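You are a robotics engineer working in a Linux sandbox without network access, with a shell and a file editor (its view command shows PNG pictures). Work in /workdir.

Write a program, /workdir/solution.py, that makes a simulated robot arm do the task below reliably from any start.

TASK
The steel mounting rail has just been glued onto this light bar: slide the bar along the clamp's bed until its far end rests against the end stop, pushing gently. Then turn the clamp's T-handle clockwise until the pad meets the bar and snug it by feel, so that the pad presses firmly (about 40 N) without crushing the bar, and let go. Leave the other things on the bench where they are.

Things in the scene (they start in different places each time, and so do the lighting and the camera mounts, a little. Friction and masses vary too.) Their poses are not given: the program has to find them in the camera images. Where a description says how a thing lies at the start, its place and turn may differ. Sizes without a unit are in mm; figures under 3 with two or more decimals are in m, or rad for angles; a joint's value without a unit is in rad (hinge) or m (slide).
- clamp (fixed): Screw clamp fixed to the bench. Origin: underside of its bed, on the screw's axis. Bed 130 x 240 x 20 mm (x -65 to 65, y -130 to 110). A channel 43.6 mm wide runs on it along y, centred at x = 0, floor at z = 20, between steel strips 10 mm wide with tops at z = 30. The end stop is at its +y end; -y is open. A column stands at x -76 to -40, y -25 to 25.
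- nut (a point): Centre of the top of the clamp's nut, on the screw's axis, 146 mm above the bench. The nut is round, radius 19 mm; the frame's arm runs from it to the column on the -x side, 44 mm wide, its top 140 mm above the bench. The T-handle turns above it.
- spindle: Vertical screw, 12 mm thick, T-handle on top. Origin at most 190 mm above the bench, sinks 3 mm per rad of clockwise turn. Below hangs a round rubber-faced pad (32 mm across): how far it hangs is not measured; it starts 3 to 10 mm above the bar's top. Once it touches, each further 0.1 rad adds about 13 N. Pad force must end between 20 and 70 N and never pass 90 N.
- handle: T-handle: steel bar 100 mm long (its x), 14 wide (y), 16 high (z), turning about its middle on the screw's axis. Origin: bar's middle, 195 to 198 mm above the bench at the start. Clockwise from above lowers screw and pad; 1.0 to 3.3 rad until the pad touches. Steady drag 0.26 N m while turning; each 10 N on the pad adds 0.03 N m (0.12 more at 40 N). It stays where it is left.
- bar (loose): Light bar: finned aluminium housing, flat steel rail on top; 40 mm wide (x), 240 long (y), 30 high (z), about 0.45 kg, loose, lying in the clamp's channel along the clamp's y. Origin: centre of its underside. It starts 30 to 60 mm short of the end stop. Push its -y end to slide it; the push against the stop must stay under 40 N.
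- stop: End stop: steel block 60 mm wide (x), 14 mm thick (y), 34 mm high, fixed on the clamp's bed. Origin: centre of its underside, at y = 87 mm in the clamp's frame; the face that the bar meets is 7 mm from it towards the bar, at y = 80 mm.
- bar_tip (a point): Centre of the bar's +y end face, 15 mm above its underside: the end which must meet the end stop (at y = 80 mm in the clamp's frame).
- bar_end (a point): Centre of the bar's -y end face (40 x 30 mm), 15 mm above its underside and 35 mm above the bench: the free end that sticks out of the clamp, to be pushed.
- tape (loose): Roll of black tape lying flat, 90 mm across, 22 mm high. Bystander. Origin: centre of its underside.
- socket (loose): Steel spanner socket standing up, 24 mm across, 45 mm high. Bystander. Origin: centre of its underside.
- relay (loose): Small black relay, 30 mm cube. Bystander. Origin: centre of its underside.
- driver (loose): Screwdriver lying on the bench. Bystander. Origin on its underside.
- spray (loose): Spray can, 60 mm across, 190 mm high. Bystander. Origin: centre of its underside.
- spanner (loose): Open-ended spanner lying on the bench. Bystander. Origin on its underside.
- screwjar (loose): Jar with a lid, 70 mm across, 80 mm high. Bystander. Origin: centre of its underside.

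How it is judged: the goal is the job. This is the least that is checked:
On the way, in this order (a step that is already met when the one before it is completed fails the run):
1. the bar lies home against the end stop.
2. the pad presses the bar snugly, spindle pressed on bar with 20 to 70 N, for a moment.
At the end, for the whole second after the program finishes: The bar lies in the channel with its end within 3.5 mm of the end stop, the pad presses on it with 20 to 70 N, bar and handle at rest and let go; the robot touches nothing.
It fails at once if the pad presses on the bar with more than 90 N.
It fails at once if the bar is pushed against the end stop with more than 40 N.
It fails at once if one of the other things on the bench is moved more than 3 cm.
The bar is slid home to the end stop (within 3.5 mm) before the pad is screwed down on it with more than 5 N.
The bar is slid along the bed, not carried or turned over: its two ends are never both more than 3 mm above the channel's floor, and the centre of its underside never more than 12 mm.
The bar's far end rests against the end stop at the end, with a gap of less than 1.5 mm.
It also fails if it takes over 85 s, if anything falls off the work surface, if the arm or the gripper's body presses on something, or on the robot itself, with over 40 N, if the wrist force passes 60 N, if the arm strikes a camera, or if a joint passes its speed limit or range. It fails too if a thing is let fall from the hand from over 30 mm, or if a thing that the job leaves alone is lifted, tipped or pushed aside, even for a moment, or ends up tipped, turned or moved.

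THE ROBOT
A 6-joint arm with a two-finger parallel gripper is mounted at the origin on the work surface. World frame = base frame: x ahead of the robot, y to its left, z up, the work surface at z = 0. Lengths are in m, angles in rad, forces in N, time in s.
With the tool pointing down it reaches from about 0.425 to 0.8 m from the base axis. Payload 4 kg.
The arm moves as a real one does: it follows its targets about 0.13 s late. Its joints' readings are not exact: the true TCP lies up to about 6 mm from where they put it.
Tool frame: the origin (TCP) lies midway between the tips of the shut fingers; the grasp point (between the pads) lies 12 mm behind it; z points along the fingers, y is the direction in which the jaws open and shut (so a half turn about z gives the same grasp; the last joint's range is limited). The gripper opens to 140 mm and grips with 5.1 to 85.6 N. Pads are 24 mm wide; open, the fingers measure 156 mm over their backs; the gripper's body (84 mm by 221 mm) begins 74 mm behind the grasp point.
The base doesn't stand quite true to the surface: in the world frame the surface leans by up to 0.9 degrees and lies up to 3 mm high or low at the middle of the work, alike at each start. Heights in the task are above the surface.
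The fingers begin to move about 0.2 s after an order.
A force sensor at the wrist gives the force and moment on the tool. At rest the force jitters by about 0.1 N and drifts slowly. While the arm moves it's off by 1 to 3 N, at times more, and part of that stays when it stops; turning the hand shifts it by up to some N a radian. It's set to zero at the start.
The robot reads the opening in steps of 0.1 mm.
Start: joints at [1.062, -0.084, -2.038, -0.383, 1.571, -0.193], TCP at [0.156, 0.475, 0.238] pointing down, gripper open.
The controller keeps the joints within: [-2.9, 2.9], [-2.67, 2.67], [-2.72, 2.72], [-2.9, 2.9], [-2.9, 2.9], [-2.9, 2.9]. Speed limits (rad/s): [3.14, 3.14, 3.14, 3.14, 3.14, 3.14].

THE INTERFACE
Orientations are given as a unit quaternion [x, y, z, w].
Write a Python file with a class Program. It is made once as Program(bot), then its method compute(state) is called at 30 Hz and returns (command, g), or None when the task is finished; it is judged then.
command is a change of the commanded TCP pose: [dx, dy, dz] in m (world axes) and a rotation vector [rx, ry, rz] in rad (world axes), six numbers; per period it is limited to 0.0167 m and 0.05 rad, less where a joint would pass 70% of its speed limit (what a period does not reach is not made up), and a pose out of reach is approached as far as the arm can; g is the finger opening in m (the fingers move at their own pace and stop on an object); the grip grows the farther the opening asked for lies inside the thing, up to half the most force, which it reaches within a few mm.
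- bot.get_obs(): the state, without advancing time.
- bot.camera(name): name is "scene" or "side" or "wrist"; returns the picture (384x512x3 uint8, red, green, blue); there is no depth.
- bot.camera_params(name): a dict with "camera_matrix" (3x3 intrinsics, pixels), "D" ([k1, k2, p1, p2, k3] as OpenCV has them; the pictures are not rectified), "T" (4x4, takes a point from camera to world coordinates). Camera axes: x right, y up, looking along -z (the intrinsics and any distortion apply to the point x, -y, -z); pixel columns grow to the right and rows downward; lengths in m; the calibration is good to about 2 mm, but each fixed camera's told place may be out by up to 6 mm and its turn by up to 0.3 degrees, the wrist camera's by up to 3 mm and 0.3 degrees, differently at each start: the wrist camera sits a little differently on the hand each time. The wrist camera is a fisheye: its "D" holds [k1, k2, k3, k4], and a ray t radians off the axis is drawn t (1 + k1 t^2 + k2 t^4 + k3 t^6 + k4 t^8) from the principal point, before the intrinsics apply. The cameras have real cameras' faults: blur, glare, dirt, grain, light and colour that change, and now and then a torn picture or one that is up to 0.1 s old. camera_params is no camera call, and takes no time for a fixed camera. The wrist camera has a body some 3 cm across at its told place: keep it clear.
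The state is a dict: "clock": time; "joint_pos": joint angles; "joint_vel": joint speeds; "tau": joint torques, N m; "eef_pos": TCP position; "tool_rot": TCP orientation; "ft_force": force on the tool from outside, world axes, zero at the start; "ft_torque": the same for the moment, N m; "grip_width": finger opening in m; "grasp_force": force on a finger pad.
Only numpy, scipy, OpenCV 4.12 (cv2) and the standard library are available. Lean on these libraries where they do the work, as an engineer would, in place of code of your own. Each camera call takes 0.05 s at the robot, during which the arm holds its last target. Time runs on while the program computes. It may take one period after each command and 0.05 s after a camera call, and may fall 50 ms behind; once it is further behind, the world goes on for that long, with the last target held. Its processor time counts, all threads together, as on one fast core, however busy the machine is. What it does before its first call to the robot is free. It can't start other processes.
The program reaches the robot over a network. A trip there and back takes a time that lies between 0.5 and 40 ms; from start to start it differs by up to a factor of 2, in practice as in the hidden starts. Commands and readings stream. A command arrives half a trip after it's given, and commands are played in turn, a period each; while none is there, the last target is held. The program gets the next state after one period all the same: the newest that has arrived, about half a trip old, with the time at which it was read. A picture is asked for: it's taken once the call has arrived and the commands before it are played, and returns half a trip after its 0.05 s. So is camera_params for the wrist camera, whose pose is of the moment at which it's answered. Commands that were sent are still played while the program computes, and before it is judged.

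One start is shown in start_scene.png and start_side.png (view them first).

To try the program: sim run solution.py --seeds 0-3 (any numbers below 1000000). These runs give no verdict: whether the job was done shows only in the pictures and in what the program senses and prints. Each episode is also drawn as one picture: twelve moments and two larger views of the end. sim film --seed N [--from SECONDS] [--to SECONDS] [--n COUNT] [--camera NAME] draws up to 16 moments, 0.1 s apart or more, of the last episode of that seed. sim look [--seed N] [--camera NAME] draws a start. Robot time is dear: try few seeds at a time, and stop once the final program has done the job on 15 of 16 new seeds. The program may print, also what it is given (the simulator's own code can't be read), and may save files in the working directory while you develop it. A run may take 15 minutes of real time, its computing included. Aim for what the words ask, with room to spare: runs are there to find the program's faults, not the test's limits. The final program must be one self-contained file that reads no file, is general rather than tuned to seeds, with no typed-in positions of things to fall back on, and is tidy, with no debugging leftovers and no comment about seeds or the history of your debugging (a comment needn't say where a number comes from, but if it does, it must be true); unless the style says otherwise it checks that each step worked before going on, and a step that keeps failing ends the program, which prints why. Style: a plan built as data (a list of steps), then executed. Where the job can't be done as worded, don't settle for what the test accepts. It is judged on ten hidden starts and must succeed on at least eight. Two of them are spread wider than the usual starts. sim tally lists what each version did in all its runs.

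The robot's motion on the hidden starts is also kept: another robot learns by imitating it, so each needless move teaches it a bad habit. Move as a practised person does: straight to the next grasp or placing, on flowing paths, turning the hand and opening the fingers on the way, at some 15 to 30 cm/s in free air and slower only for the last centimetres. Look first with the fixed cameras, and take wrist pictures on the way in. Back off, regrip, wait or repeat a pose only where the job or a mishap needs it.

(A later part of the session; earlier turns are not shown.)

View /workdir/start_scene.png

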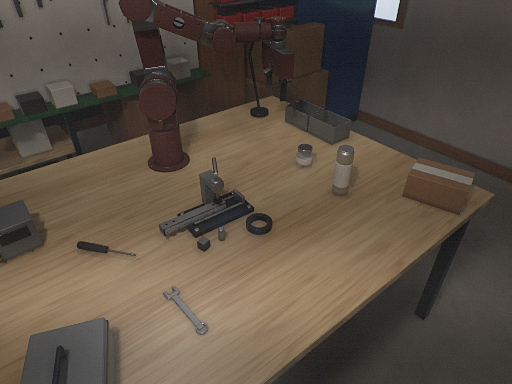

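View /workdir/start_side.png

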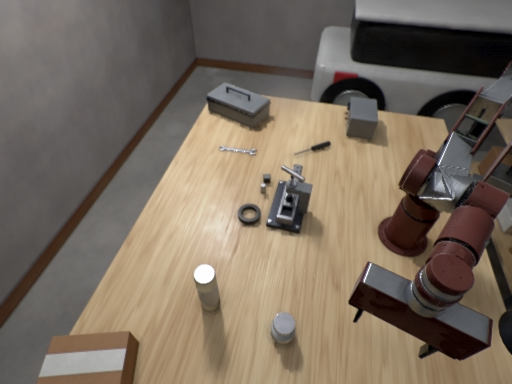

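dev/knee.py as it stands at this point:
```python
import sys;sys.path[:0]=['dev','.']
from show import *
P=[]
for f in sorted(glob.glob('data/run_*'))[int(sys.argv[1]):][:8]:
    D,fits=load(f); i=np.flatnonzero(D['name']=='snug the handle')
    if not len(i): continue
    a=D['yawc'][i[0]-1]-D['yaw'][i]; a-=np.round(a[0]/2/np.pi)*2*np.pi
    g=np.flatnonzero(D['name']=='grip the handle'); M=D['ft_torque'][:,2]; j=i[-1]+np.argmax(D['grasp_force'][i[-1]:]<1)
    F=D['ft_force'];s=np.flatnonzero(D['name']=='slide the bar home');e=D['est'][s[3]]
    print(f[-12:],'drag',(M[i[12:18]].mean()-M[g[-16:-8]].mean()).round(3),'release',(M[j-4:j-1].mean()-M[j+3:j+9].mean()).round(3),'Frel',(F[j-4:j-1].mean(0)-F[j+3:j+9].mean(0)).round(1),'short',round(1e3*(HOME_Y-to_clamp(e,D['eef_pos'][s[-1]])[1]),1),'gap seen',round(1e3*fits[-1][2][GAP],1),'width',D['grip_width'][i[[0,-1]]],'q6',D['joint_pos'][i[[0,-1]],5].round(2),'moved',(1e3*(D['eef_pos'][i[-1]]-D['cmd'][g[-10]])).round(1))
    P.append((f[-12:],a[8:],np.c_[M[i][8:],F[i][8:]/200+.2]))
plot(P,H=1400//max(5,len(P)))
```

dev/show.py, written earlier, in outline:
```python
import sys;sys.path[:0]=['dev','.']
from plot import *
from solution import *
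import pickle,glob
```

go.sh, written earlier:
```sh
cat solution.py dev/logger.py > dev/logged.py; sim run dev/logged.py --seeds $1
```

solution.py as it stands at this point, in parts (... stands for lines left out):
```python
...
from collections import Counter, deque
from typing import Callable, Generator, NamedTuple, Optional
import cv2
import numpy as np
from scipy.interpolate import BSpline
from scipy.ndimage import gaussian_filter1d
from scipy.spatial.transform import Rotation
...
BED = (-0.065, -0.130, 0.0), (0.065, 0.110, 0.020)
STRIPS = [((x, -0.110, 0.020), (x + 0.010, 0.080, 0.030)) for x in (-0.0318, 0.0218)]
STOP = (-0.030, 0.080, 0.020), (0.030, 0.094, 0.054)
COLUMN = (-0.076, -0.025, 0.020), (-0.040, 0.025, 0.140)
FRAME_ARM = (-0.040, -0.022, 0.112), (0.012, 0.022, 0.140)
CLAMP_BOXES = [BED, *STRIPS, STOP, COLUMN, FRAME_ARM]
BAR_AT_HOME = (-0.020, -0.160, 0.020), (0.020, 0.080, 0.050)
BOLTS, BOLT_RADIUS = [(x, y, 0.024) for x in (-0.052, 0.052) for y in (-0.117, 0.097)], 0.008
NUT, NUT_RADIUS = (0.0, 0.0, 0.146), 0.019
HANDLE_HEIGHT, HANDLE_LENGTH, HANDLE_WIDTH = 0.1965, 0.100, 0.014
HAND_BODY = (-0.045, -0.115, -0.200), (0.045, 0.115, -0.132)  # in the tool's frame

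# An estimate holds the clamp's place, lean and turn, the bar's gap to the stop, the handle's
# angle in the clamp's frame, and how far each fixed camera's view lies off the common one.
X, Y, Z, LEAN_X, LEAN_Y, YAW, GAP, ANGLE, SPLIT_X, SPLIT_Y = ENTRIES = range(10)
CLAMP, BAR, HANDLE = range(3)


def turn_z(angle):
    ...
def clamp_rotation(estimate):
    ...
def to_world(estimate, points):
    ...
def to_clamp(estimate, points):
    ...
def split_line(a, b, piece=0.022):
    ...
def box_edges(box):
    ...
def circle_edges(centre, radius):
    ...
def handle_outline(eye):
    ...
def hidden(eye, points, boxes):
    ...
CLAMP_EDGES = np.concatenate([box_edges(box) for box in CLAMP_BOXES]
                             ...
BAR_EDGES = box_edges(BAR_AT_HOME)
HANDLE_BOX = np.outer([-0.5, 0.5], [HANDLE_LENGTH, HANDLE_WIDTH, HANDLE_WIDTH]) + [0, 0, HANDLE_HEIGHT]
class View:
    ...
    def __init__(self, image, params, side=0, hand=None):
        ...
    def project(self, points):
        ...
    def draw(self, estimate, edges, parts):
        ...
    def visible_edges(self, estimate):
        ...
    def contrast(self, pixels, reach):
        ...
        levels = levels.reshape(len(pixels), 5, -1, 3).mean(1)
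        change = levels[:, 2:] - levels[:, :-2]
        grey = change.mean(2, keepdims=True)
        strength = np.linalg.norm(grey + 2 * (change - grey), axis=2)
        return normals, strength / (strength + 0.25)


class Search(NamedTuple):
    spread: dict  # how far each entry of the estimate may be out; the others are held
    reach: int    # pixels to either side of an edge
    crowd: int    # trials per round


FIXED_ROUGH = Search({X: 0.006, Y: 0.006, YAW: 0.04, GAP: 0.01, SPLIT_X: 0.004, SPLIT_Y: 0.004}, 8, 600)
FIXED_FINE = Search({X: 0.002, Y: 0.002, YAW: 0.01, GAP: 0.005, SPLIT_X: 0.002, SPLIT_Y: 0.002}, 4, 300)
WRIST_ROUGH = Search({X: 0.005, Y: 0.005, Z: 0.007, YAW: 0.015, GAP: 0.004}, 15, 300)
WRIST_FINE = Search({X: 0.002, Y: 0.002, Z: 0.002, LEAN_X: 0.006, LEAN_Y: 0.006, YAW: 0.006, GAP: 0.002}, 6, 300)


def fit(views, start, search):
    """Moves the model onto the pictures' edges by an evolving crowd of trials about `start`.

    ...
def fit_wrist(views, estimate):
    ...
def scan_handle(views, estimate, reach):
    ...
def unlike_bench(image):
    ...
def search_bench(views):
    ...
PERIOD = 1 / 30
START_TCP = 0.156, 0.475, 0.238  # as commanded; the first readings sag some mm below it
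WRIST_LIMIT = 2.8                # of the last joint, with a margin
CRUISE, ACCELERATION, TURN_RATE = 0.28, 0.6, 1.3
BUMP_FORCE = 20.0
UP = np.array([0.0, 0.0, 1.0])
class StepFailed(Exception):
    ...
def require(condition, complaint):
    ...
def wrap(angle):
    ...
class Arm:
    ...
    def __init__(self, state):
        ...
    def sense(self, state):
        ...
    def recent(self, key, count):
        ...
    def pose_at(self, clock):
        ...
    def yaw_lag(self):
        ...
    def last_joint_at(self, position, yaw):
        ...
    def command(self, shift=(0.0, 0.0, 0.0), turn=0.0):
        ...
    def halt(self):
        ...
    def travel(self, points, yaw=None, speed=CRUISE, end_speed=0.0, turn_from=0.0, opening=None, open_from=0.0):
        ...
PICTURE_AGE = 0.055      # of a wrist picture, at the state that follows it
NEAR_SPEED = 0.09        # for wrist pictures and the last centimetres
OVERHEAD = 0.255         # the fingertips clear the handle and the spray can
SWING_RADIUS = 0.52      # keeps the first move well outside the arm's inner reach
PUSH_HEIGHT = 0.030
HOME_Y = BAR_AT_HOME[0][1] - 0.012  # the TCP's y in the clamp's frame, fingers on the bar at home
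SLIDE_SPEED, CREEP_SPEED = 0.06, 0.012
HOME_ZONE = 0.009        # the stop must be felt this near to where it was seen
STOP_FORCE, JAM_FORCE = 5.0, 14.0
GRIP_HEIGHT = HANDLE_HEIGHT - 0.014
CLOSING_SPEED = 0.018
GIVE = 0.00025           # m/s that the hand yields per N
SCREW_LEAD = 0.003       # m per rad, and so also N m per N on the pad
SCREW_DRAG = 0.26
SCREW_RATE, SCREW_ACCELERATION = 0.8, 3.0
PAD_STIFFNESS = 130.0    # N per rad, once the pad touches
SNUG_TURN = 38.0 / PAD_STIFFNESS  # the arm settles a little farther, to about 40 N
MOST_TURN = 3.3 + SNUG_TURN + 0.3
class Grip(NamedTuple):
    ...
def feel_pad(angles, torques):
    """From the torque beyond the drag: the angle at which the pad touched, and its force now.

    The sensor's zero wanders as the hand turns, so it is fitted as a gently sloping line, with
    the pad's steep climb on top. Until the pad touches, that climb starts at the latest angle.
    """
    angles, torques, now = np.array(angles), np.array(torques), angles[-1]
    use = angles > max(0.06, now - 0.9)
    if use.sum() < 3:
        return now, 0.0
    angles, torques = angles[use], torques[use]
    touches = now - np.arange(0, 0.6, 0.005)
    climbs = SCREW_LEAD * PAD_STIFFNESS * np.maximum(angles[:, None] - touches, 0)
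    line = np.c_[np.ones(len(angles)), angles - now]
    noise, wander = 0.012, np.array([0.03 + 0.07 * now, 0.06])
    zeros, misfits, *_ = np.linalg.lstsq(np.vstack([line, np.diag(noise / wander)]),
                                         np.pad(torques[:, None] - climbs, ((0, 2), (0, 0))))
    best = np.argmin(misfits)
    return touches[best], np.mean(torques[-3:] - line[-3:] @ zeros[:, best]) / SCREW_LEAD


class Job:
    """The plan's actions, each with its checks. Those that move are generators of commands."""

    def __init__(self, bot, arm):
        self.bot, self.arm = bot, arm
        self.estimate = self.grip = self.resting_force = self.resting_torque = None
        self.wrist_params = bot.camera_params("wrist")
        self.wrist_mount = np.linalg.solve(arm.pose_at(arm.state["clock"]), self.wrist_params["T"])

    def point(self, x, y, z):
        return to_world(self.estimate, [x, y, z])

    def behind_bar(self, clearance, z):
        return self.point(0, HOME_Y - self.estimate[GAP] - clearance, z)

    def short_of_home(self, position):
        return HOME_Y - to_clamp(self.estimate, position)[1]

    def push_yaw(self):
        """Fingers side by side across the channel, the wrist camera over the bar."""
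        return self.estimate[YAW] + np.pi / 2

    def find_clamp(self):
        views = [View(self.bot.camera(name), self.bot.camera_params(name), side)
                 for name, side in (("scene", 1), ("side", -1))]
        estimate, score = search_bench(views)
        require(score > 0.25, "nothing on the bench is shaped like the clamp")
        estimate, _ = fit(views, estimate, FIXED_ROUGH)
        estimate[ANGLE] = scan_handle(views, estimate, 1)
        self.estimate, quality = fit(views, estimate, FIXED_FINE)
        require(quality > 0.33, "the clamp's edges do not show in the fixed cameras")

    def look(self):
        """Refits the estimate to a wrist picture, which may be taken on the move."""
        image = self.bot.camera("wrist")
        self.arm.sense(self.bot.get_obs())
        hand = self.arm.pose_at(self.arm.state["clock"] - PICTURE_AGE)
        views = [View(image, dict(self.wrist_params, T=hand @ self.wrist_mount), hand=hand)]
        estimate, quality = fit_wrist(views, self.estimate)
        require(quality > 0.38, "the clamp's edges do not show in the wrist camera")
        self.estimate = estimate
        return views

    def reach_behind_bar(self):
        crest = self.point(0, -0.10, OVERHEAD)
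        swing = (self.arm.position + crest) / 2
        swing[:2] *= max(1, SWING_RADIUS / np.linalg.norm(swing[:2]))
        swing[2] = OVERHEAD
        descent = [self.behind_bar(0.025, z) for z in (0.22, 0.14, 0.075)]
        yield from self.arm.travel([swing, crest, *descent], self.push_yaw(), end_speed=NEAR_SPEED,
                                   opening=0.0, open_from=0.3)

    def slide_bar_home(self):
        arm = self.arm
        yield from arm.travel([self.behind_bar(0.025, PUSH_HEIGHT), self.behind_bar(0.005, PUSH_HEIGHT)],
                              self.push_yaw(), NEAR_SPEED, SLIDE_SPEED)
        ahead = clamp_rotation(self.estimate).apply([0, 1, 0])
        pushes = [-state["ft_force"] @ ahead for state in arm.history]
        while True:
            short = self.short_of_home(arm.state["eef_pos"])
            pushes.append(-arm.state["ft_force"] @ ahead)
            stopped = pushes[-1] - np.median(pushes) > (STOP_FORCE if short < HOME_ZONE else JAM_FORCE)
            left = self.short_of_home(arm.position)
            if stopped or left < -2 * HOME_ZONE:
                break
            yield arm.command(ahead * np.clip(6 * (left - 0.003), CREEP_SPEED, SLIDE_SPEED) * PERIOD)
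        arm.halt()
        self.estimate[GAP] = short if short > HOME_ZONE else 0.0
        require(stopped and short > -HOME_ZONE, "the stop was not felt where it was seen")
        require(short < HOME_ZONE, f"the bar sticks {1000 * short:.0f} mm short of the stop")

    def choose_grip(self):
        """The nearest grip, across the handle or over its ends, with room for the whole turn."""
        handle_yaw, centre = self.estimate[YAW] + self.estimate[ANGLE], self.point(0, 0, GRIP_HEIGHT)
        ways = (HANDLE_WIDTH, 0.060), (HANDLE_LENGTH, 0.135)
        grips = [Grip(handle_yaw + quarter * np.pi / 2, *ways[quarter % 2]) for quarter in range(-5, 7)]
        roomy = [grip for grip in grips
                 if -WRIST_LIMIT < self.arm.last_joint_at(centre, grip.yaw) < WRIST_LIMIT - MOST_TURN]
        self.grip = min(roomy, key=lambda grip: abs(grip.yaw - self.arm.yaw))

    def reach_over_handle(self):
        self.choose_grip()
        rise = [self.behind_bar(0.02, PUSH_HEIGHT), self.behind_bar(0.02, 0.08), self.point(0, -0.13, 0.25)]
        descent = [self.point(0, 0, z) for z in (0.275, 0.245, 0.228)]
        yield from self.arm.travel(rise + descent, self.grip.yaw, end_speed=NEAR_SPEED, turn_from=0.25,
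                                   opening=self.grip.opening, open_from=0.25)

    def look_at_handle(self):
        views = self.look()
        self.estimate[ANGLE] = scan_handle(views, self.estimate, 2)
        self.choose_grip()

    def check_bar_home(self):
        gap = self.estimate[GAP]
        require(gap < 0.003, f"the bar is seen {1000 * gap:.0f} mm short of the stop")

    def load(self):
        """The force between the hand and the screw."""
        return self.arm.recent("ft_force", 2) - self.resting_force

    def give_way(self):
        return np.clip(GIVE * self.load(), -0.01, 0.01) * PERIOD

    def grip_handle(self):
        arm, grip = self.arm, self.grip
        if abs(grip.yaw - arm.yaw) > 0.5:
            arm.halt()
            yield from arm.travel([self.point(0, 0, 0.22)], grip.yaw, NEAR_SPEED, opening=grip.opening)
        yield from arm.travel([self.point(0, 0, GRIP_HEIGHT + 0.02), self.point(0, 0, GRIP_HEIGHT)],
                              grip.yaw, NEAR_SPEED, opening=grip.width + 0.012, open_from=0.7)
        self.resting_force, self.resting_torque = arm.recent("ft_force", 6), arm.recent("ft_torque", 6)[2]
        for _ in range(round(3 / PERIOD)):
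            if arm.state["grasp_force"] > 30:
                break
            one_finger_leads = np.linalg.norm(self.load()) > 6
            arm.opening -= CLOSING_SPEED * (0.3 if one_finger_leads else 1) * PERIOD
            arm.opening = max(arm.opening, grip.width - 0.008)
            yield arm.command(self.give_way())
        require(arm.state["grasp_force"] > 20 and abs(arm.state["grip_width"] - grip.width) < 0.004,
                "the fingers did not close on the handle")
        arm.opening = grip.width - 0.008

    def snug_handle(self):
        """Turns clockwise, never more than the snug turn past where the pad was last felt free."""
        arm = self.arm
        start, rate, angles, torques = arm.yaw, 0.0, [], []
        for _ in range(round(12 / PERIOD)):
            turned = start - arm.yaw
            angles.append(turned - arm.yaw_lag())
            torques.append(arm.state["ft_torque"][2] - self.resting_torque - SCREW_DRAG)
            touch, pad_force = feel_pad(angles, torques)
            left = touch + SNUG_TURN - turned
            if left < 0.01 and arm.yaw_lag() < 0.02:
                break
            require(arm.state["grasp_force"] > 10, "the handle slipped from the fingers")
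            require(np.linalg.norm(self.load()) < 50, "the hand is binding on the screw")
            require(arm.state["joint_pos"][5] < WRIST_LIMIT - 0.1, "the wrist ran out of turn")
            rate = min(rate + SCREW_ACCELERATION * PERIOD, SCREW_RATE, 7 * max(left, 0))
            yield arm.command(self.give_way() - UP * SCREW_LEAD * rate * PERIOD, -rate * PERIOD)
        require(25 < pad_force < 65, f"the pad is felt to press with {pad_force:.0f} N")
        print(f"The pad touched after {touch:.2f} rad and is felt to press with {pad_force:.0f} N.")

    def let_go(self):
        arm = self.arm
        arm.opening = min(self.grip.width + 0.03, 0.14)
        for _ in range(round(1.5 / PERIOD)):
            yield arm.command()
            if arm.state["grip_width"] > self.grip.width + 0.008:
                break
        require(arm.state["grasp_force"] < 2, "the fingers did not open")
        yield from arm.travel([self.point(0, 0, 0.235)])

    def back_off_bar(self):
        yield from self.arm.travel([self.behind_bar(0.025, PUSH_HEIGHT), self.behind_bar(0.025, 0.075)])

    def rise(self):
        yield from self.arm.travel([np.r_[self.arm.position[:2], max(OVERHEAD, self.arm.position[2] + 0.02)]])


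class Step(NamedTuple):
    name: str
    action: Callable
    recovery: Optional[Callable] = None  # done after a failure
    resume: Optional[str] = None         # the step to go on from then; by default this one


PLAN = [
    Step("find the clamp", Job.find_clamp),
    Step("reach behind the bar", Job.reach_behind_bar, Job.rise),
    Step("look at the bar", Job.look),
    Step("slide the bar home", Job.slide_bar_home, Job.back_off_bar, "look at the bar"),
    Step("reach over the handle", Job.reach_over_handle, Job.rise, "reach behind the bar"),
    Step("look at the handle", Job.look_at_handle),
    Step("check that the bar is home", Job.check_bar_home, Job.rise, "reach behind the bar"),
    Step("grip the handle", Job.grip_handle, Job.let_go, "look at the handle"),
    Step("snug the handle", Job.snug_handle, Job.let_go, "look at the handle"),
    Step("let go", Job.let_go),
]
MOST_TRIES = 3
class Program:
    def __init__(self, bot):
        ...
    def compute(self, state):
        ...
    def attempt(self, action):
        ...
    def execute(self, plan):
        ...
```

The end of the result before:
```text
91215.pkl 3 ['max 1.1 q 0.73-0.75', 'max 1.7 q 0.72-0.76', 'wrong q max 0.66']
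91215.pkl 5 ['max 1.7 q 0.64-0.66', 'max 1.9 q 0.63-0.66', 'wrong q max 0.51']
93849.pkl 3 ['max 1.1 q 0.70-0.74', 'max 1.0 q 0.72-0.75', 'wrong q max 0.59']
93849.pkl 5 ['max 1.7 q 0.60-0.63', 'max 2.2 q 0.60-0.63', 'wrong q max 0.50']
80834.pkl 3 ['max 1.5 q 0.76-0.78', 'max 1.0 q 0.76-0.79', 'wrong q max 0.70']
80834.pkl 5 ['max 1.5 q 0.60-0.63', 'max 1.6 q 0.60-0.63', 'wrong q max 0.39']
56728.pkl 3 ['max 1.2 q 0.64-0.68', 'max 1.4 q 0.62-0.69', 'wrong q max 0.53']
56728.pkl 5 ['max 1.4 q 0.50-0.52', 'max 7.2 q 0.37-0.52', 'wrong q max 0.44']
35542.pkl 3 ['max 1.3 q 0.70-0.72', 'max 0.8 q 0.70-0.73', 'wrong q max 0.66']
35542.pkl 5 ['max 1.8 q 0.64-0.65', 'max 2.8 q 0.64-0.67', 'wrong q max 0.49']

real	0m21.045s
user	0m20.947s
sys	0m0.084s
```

```bash
cd /workdir; export OPENBLAS_NUM_THREADS=1; sh dev/go.sh 5-10 | grep -v drawn; python3 dev/show.py -1 >/dev/null; cp z.png z1.png; python3 dev/knee.py -6
```

View /workdir/z.png

View /workdir/z1.png

```text
seed 5: ran (15.79 s, 0.18 s of it while the program computed)
  peaks (forces smoothed over 0.04 s; joint_speed as a share of its limit): {'wrist_N': 18.4, 'joint_speed': 0.37}
  printed:
    The pad touched after 2.27 rad and is felt to press with 38 N.
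    Done: the bar is home and the clamp is snug.
    run_1799224914099139340.pkl quality [0.508, 0.684, 0.629] grip [2.483 0.014 0.06 ]
seed 6: ran (15.13 s, 0.32 s of it while the program computed)
  peaks (forces smoothed over 0.04 s; joint_speed as a share of its limit): {'wrist_N': 23.5, 'joint_speed': 0.32}
  printed:
    The pad touched after 1.71 rad and is felt to press with 37 N.
    Done: the bar is home and the clamp is snug.
    run_1799224913172006194.pkl quality [0.48, 0.689, 0.535] grip [1.036 0.1   0.135]
seed 7: ran (16.22 s, 0.3 s of it while the program computed)
  peaks (forces smoothed over 0.04 s; joint_speed as a share of its limit): {'wrist_N': 10.89, 'joint_speed': 0.38}
  printed:
    The pad touched after 3.06 rad and is felt to press with 35 N.
    Done: the bar is home and the clamp is snug.
    run_1799224913628300538.pkl quality [0.441, 0.737, 0.67] grip [1.38  0.1   0.135]
seed 8: ran (15.69 s, 0.21 s of it while the program computed)
  peaks (forces smoothed over 0.04 s; joint_speed as a share of its limit): {'wrist_N': 15.57, 'joint_speed': 0.37}
  printed:
    The pad touched after 2.76 rad and is felt to press with 33 N.
    Done: the bar is home and the clamp is snug.
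    run_1799224914007607711.pkl quality [0.425, 0.789, 0.64] grip [1.603 0.1   0.135]
seed 9: ran (15.04 s, 0.31 s of it while the program computed)
  peaks (forces smoothed over 0.04 s; joint_speed as a share of its limit): {'wrist_N': 37.16, 'joint_speed': 0.4}
  printed:
    The pad touched after 1.78 rad and is felt to press with 37 N.
    Done: the bar is home and the clamp is snug.
    run_1799224925072806638.pkl quality [0.521, 0.754, 0.637] grip [1.318 0.1   0.135]
seed 10: ran (15.09 s, 0.21 s of it while the program computed)
  peaks (forces smoothed over 0.04 s; joint_speed as a share of its limit): {'wrist_N': 28.55, 'joint_speed': 0.27}
  printed:
    The pad touched after 1.68 rad and is felt to press with 36 N.
    Done: the bar is home and the clamp is snug.
    run_1799224926050135431.pkl quality [0.538, 0.742, 0.651] grip [2.055 0.014 0.06 ]
6 run
72006194.pkl drag 0.295 release 0.426 Frel [-2.6  4.2 -0.8] short 2.3 gap seen -0.7 width [0.0998 0.0998] q6 [-1.24  0.74] moved [-1.1  0.9 -5.8]
28300538.pkl drag 0.265 release 0.412 Frel [ 2.9  4.7 -0.4] short 2.2 gap seen 0.2 width [0.0998 0.0998] q6 [-1.46  1.87] moved [ 1.5  4.2 -9.2]
07607711.pkl drag 0.245 release 0.348 Frel [-2.7 -7.7  5.8] short 0.8 gap seen -1.1 width [0.0999 0.0998] q6 [-1.29  1.74] moved [ 0.3  5.  -8.4]
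99139340.pkl drag 0.336 release 0.406 Frel [-3.1 -6.4  2.7] short 5.3 gap seen -0.7 width [0.0138 0.0139] q6 [-2.37  0.17] moved [ 4.7 -2.7 -7.2]
72806638.pkl drag 0.267 release 0.421 Frel [ 1.6  5.1 -2.2] short 2.8 gap seen -2.1 width [0.0999 0.0998] q6 [-1.51  0.53] moved [-2.9  1.9 -6.1]
50135431.pkl drag 0.293 release 0.422 Frel [-4.9  4.2 -0.5] short 0.8 gap seen -1.1 width [0.014  0.0139] q6 [-2.06 -0.11] moved [-3.   3.5 -5. ]
```

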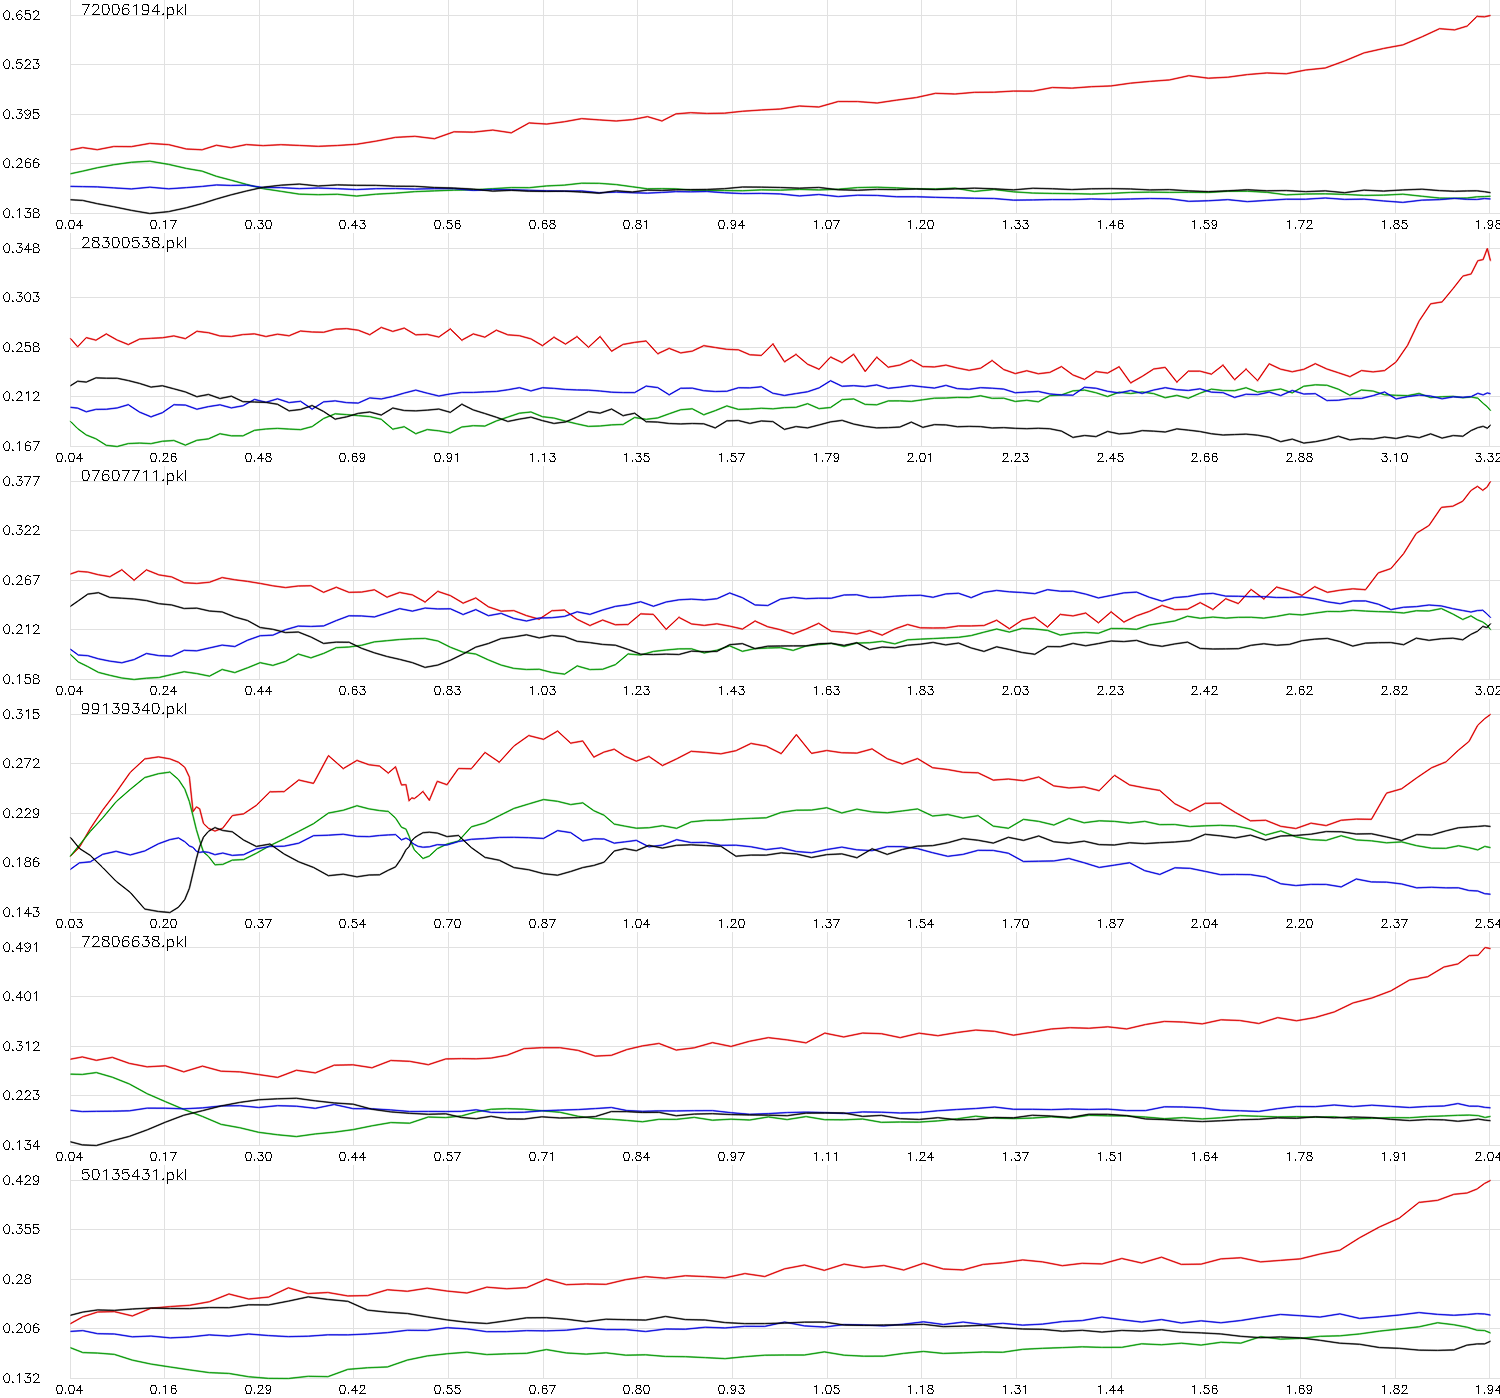

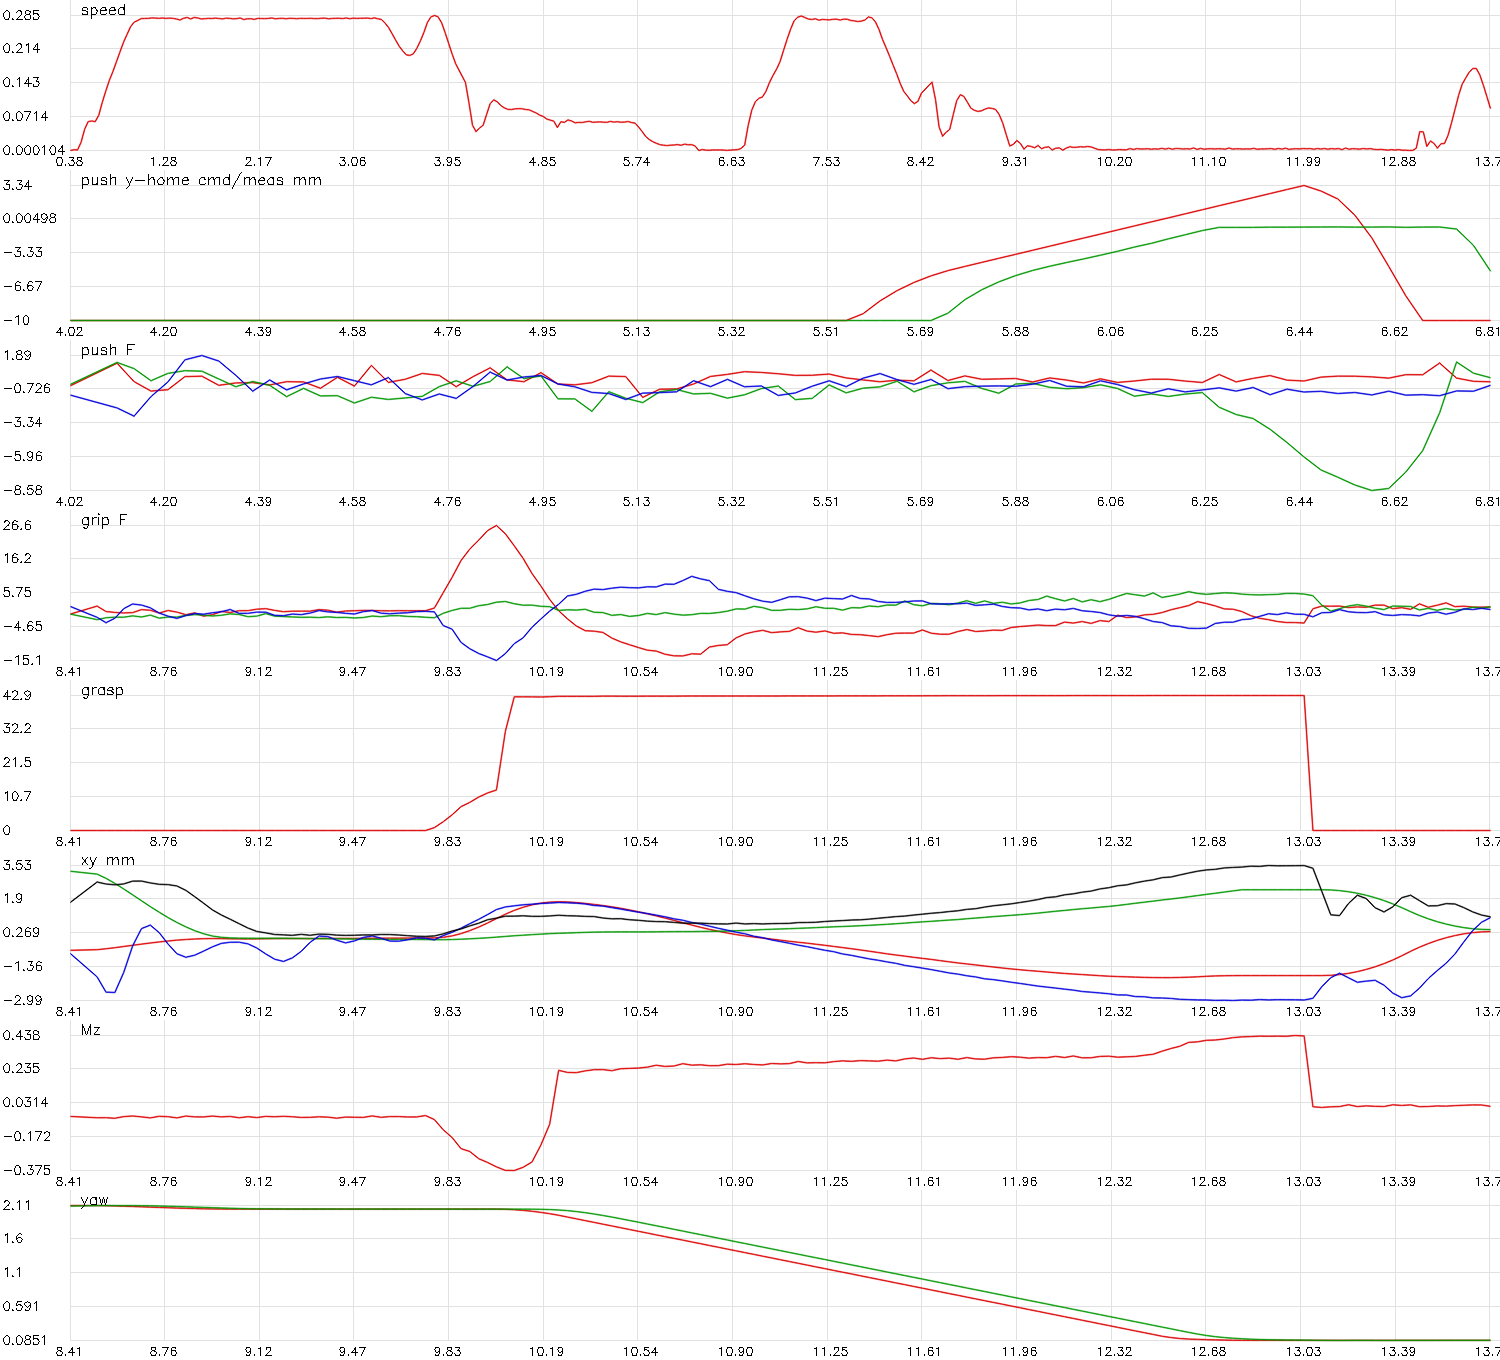

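```bash
cd /workdir; export OPENBLAS_NUM_THREADS=1; cat > dev/fing.py <<'E'
import sys;sys.path[:0]=['dev','.']
from show import *
O=[]
for f in sorted(glob.glob('data/start_*')):
    d=pickle.load(open(f,'rb'));st=d['state'];H=np.eye(4);H[:3,:3]=Rotation.from_quat(st['tool_rot']).as_matrix();H[:3,3]=st['eef_pos']
    M=np.linalg.solve(H,d['wrist_p']['T']);print(M[:3,3]*1e3,Rotation.from_matrix(M[:3,:3]).as_rotvec(),np.diag(d['wrist_p']['camera_matrix'])[:2],d['wrist_p']['camera_matrix'][:2,2],st['grip_width'])
    v=View(d['wrist'][0],dict(d['wrist_p'],T=M),hand=np.eye(4));k=5
    im=cv2.resize((255*(v.image[...,::-1]/255)**.6).astype(np.uint8),None,fx=k,fy=k,interpolation=cv2.INTER_CUBIC)
    w=st['grip_width']/2
    for s in(-1,1):
        for e in box_edges(((-.012,s*w,-.04),(.012,s*(w+.008),0))):
            a,b=np.int32(((v.project(e)+.5)*k-.5)*16);cv2.line(im,tuple(a),tuple(b),(0,255,0),1,cv2.LINE_AA,4)
    O.append(np.hstack([im[205*k:275*k,120*k:185*k],im[205*k:275*k,330*k:395*k]]))
cv2.imwrite('z.png',np.vstack([np.hstack(O[i:i+3]) for i in range(0,12,3)]))
for f in sorted(glob.glob('data/run_*')):
    D,_=load(f);i=np.flatnonzero(D['name']=='snug the handle')[8:];s=np.flatnonzero(D['name']=='slide the bar home');e=D['est'][s[3]]
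    c,n=np.cos(D['yaw'][i]),np.sin(D['yaw'][i]);o=np.ones(len(i))
    A=np.r_[np.c_[o,0*o,c,n],np.c_[0*o,o,n,-c]];r=np.linalg.lstsq(A,D['eef_pos'][i,:2].T.ravel())[0]
    print(f[-9:],'tcp off axis (tool x,y)',r[2:]*1e3,'short',round(1e3*(HOME_Y-to_clamp(e,D['eef_pos'][s[-1]])[1]),1))
E
python3 dev/fing.py
```

View /workdir/z.png

```text
[  69.4371   -4.2284 -182.3473] [2.0962 2.0965 0.2482] [239.9552 239.9584] [252.5688 200.2584] 0.140481
[  69.4385   -4.1822 -182.3564] [2.0962 2.0965 0.2482] [239.9552 239.9584] [252.5688 200.2584] 0.140481
[  69.438    -4.2079 -182.3674] [2.0962 2.0965 0.2482] [239.9552 239.9584] [252.5688 200.2584] 0.140481
[  69.4409   -4.1977 -182.3731] [2.0962 2.0965 0.2481] [239.9552 239.9584] [252.5688 200.2584] 0.140481
[  69.4391   -4.2089 -182.3783] [2.0962 2.0965 0.2481] [239.9552 239.9584] [252.5688 200.2584] 0.140481
[  69.4406   -4.1894 -182.338 ] [2.0961 2.0965 0.2482] [239.9552 239.9584] [252.5688 200.2584] 0.140481
[  69.451    -4.2069 -182.397 ] [2.0963 2.0965 0.2481] [239.9552 239.9584] [252.5688 200.2584] 0.140481
[  69.442    -4.2326 -182.3583] [2.0963 2.0964 0.2482] [239.9552 239.9584] [252.5688 200.2584] 0.140481
[  69.4343   -4.2202 -182.3683] [2.0962 2.0965 0.2482] [239.9552 239.9584] [252.5688 200.2584] 0.140481
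[  69.4462   -4.1907 -182.3439] [2.0962 2.0965 0.2482] [239.9552 239.9584] [252.5688 200.2584] 0.140481
[  69.4427   -4.1906 -182.3727] [2.0962 2.0965 0.2482] [239.9552 239.9584] [252.5688 200.2584] 0.140481
[  69.4395   -4.2133 -182.3943] [2.0962 2.0965 0.2481] [239.9552 239.9584] [252.5688 200.2584] 0.140481
91215.pkl tcp off axis (tool x,y) [-3.0419  0.1072] short 0.6
93849.pkl tcp off axis (tool x,y) [-1.1928  0.0888] short 2.7
80834.pkl tcp off axis (tool x,y) [-1.8218  0.0983] short 3.1
56728.pkl tcp off axis (tool x,y) [-2.8769  0.1213] short 1.2
35542.pkl tcp off axis (tool x,y) [-3.8354  0.0735] short 0.6
06194.pkl tcp off axis (tool x,y) [ 0.6524 -0.0423] short 2.3
00538.pkl tcp off axis (tool x,y) [-2.2095  0.0432] short 2.2
07711.pkl tcp off axis (tool x,y) [-2.4812  0.0549] short 0.8
39340.pkl tcp off axis (tool x,y) [2.9226 0.0514] short 5.3
06638.pkl tcp off axis (tool x,y) [-0.6009 -0.004 ] short 2.8
35431.pkl tcp off axis (tool x,y) [-3.2566  0.1248] short 0.8
```

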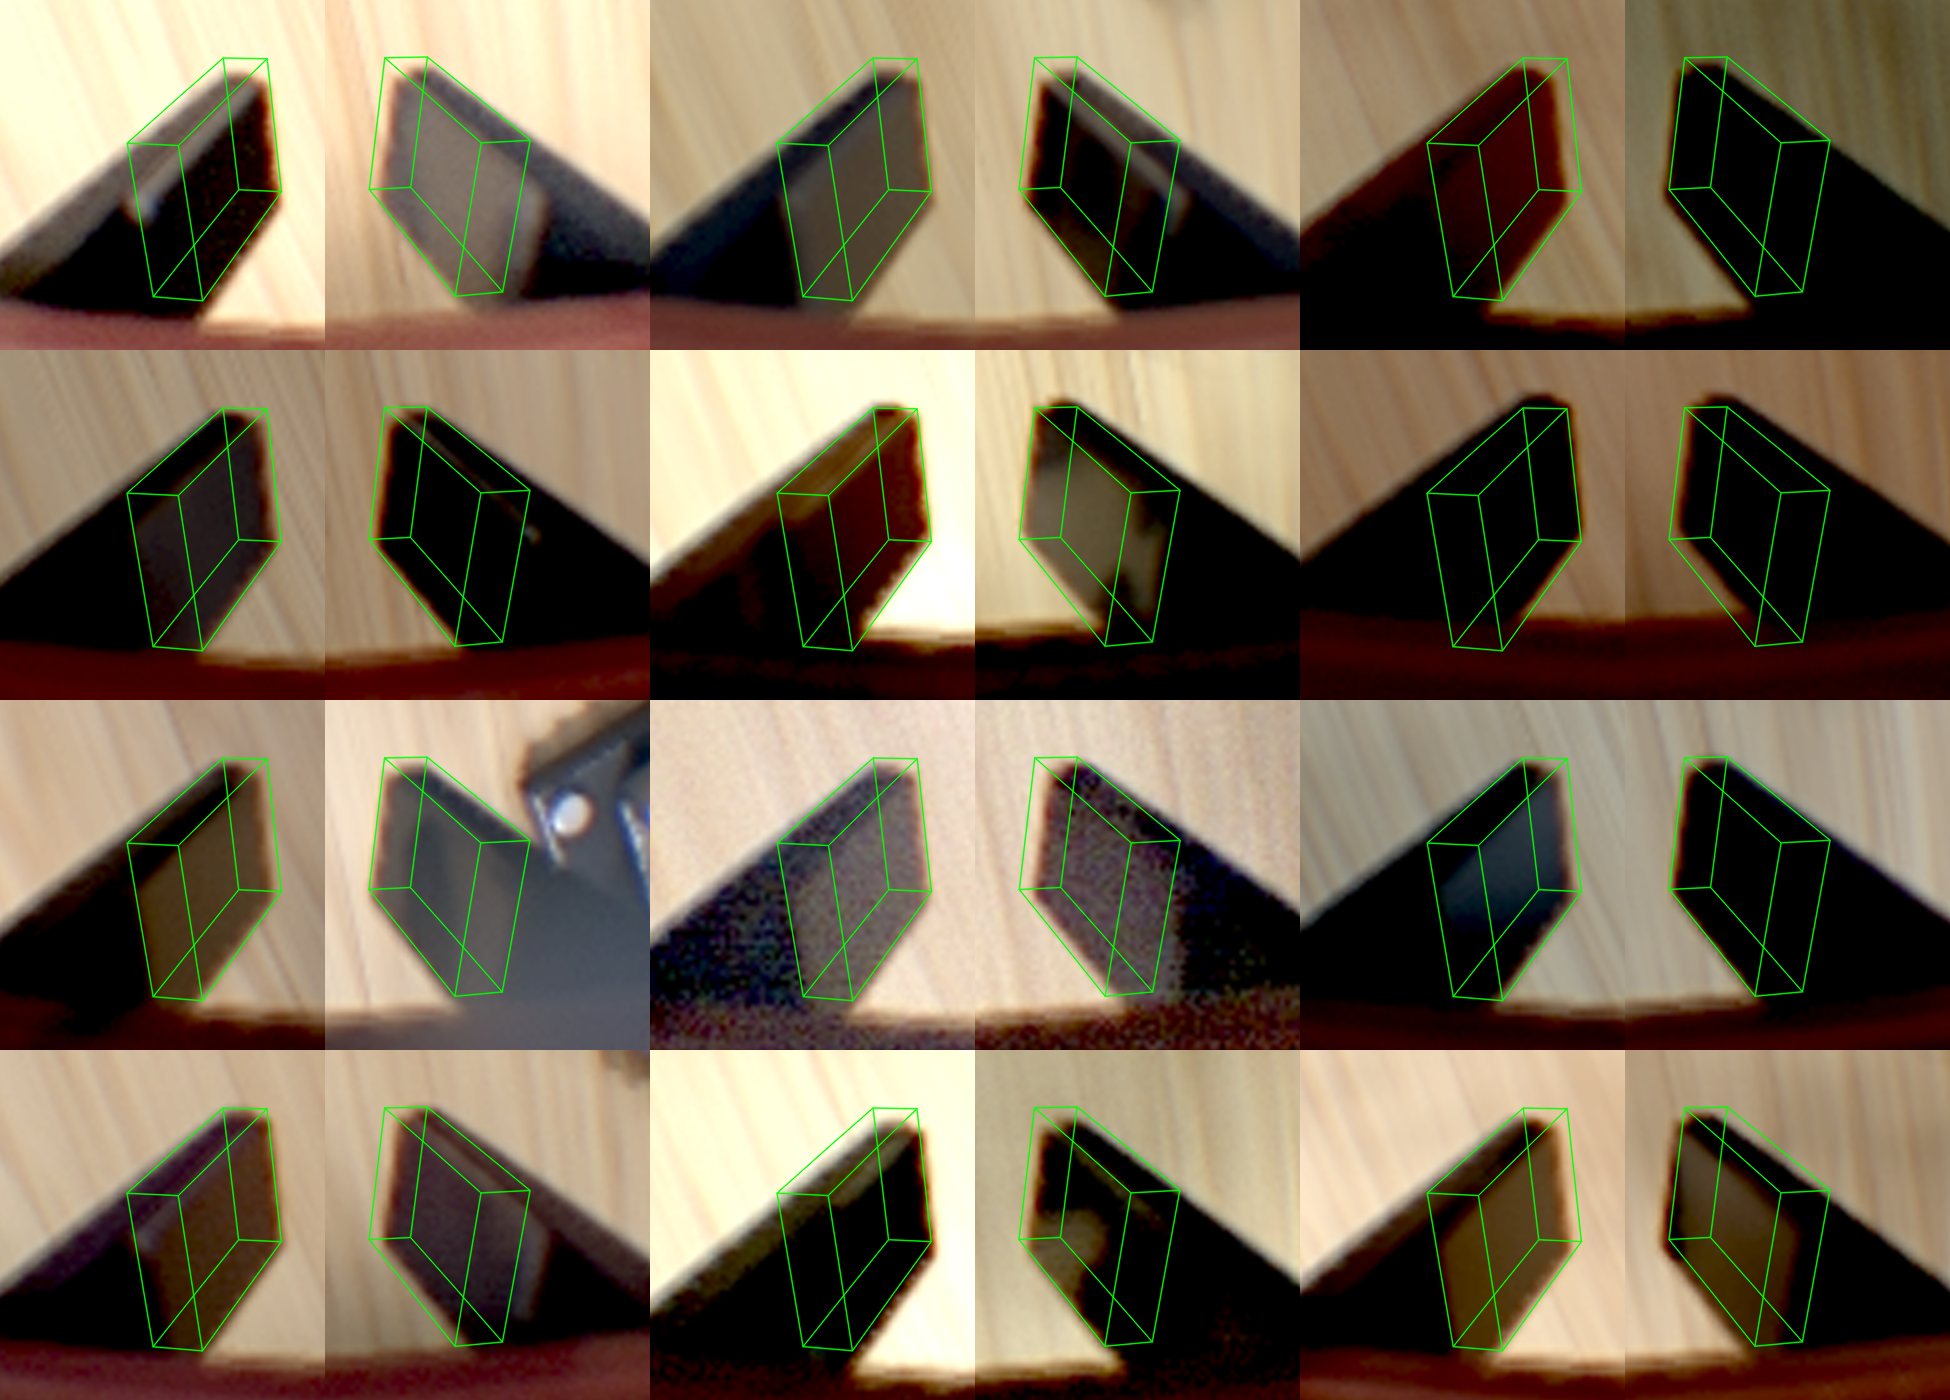

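```bash
cd /workdir; export OPENBLAS_NUM_THREADS=1; python3 - <<'E'
s=open('solution.py').read()
s=s.replace('''class Search(NamedTuple):''','''class FingerView(View):
    """A wrist picture of the open fingers; the estimate is their shift in the tool's frame."""

    def __init__(self, image, params, opening):
        super().__init__(image, params, hand=np.eye(4))
        outline = np.array(FINGER_OUTLINE) + [0, opening / 2, 0]
        edges = np.concatenate([split_line(a, b, 0.010) for a, b in zip(outline, outline[1:])])
        self.edges = np.concatenate([edges, edges * [1, -1, 1]])

    def visible_edges(self, estimate):
        return self.edges, None

    def draw(self, estimate, edges, parts):
        return self.project(edges + estimate[:3])


class Search(NamedTuple):''')
s=s.replace('''HAND_BODY = (-0.045, -0.115, -0.200), (0.045, 0.115, -0.132)  # in the tool's frame
''','''
# In the tool's frame: what blocks the wrist camera's view, and a finger's outline as it sees it.
HAND_BODY = (-0.045, -0.115, -0.200), (0.045, 0.115, -0.132)
FINGER_OUTLINE = [(-0.012, 0, -0.030), (-0.012, 0, 0), (0.012, 0, 0), (0.012, 0.007, 0), (0.012, 0.011, -0.040)]
''')
s=s.replace("WRIST_ROUGH = ","FINGERS = Search({X: 0.002, Y: 0.002, Z: 0.002}, 8, 300)\nWRIST_ROUGH = ")
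open('solution.py','w').write(s)
E
cat > dev/fing2.py <<'E'
import sys;sys.path[:0]=['dev','.']
from show import *
runs=[]
for f in sorted(glob.glob('data/run_*')):
    D,fits=load(f);i=np.flatnonzero(D['name']=='snug the handle')[8:];s=np.flatnonzero(D['name']=='slide the bar home');e=D['est'][s[3]]
    c,n=np.cos(D['yaw'][i]),np.sin(D['yaw'][i]);o=np.ones(len(i))
    A=np.r_[np.c_[o,0*o,c,n],np.c_[0*o,o,n,-c]];r=np.linalg.lstsq(A,D['eef_pos'][i,:2].T.ravel())[0]
    g=np.flatnonzero(D['name']=='grip the handle'); pre=g[D['grasp_force'][g]<.3][-1]
    dy=Rotation.from_quat(D['tool_rot'][pre]).inv().apply(D['eef_pos'][g[-1]+3]-D['eef_pos'][pre])[1]
    runs.append((fits[1][2][:2],r[2]*1e3,dy*1e3,1e3*(HOME_Y-to_clamp(e,D['eef_pos'][s[-1]])[1])))
O=[]
for f in sorted(glob.glob('data/start_*')):
    d=pickle.load(open(f,'rb'));st=d['state'];H=np.eye(4);H[:3,:3]=Rotation.from_quat(st['tool_rot']).as_matrix();H[:3,3]=st['eef_pos']
    M=np.linalg.solve(H,d['wrist_p']['T']);res=[]
    for k in(0,1):
        v=FingerView(d['wrist'][k],dict(d['wrist_p'],T=M),st['grip_width']);e,q=fit([v],np.zeros(10),FINGERS);res+=[*(e[:3]*1e3),q]
    p=search_bench([View(d[n][0],d[n+'_p']) for n in('scene','side')])[0][:2]
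    m=[r[1:] for r in runs if np.linalg.norm(r[0]-p)<.011]
    print(np.round(res,2),'| off x, dy, short',np.round(m,1).tolist())
    k=5;im=cv2.resize(v.image[...,::-1],None,fx=k,fy=k,interpolation=cv2.INTER_CUBIC)
    for px in v.draw(e,v.edges,None):
        a,b=np.int32(((px+.5)*k-.5)*16);cv2.line(im,tuple(a),tuple(b),(0,255,0),1,cv2.LINE_AA,4)
    O.append(np.hstack([im[210*k:265*k,130*k:185*k],im[210*k:265*k,330*k:385*k]]))
cv2.imwrite('z.png',np.vstack([np.hstack(O[i:i+3]) for i in range(0,12,3)]))
E
python3 dev/fing2.py
```

View /workdir/z.png

```text
[-1.79  0.93 -2.08  0.94 -1.69  0.84 -2.42  0.95] | off x, dy, short [[-3.0, 0.7, 0.6]]
[-2.07  0.65 -1.5   0.96 -2.03  0.66 -1.58  0.96] | off x, dy, short [[-3.8, -1.7, 0.6]]
[-1.03 -1.58 -1.44  0.97 -1.05 -1.52 -1.73  0.97] | off x, dy, short [[-2.9, 2.0, 1.2]]
[-0.06  0.12 -2.28  0.96  0.11  0.29 -2.59  0.98] | off x, dy, short [[-1.2, 0.4, 2.7]]
[ 0.72  0.27 -0.55  0.96  0.72  0.31 -0.58  0.96] | off x, dy, short [[-1.8, 0.7, 3.1]]
[ 2.27  0.71 -0.41  0.98  2.25  0.73 -0.34  0.98] | off x, dy, short [[2.9, -0.8, 5.3]]
[-0.84 -0.54 -1.85  0.96 -0.91 -0.55 -1.98  0.96] | off x, dy, short [[-2.5, 0.9, 0.8]]
[-0.36  1.23 -2.9   0.94 -0.33  1.23 -2.85  0.94] | off x, dy, short [[0.7, -1.7, 2.3]]
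[-0.05 -0.5  -2.06  0.96 -0.21 -0.47 -2.    0.96] | off x, dy, short [[-2.2, 0.4, 2.2]]
[ 0.16  1.4  -1.95  0.96 -0.06  1.54 -1.92  0.95] | off x, dy, short [[-0.6, -2.8, 2.8]]
[-2.26  1.35 -1.05  0.95 -2.18  1.2  -1.61  0.95] | off x, dy, short []
[-1.46 -1.52 -0.59  0.96 -1.45 -1.51 -0.46  0.96] | off x, dy, short [[-3.3, 1.9, 0.8]]
```

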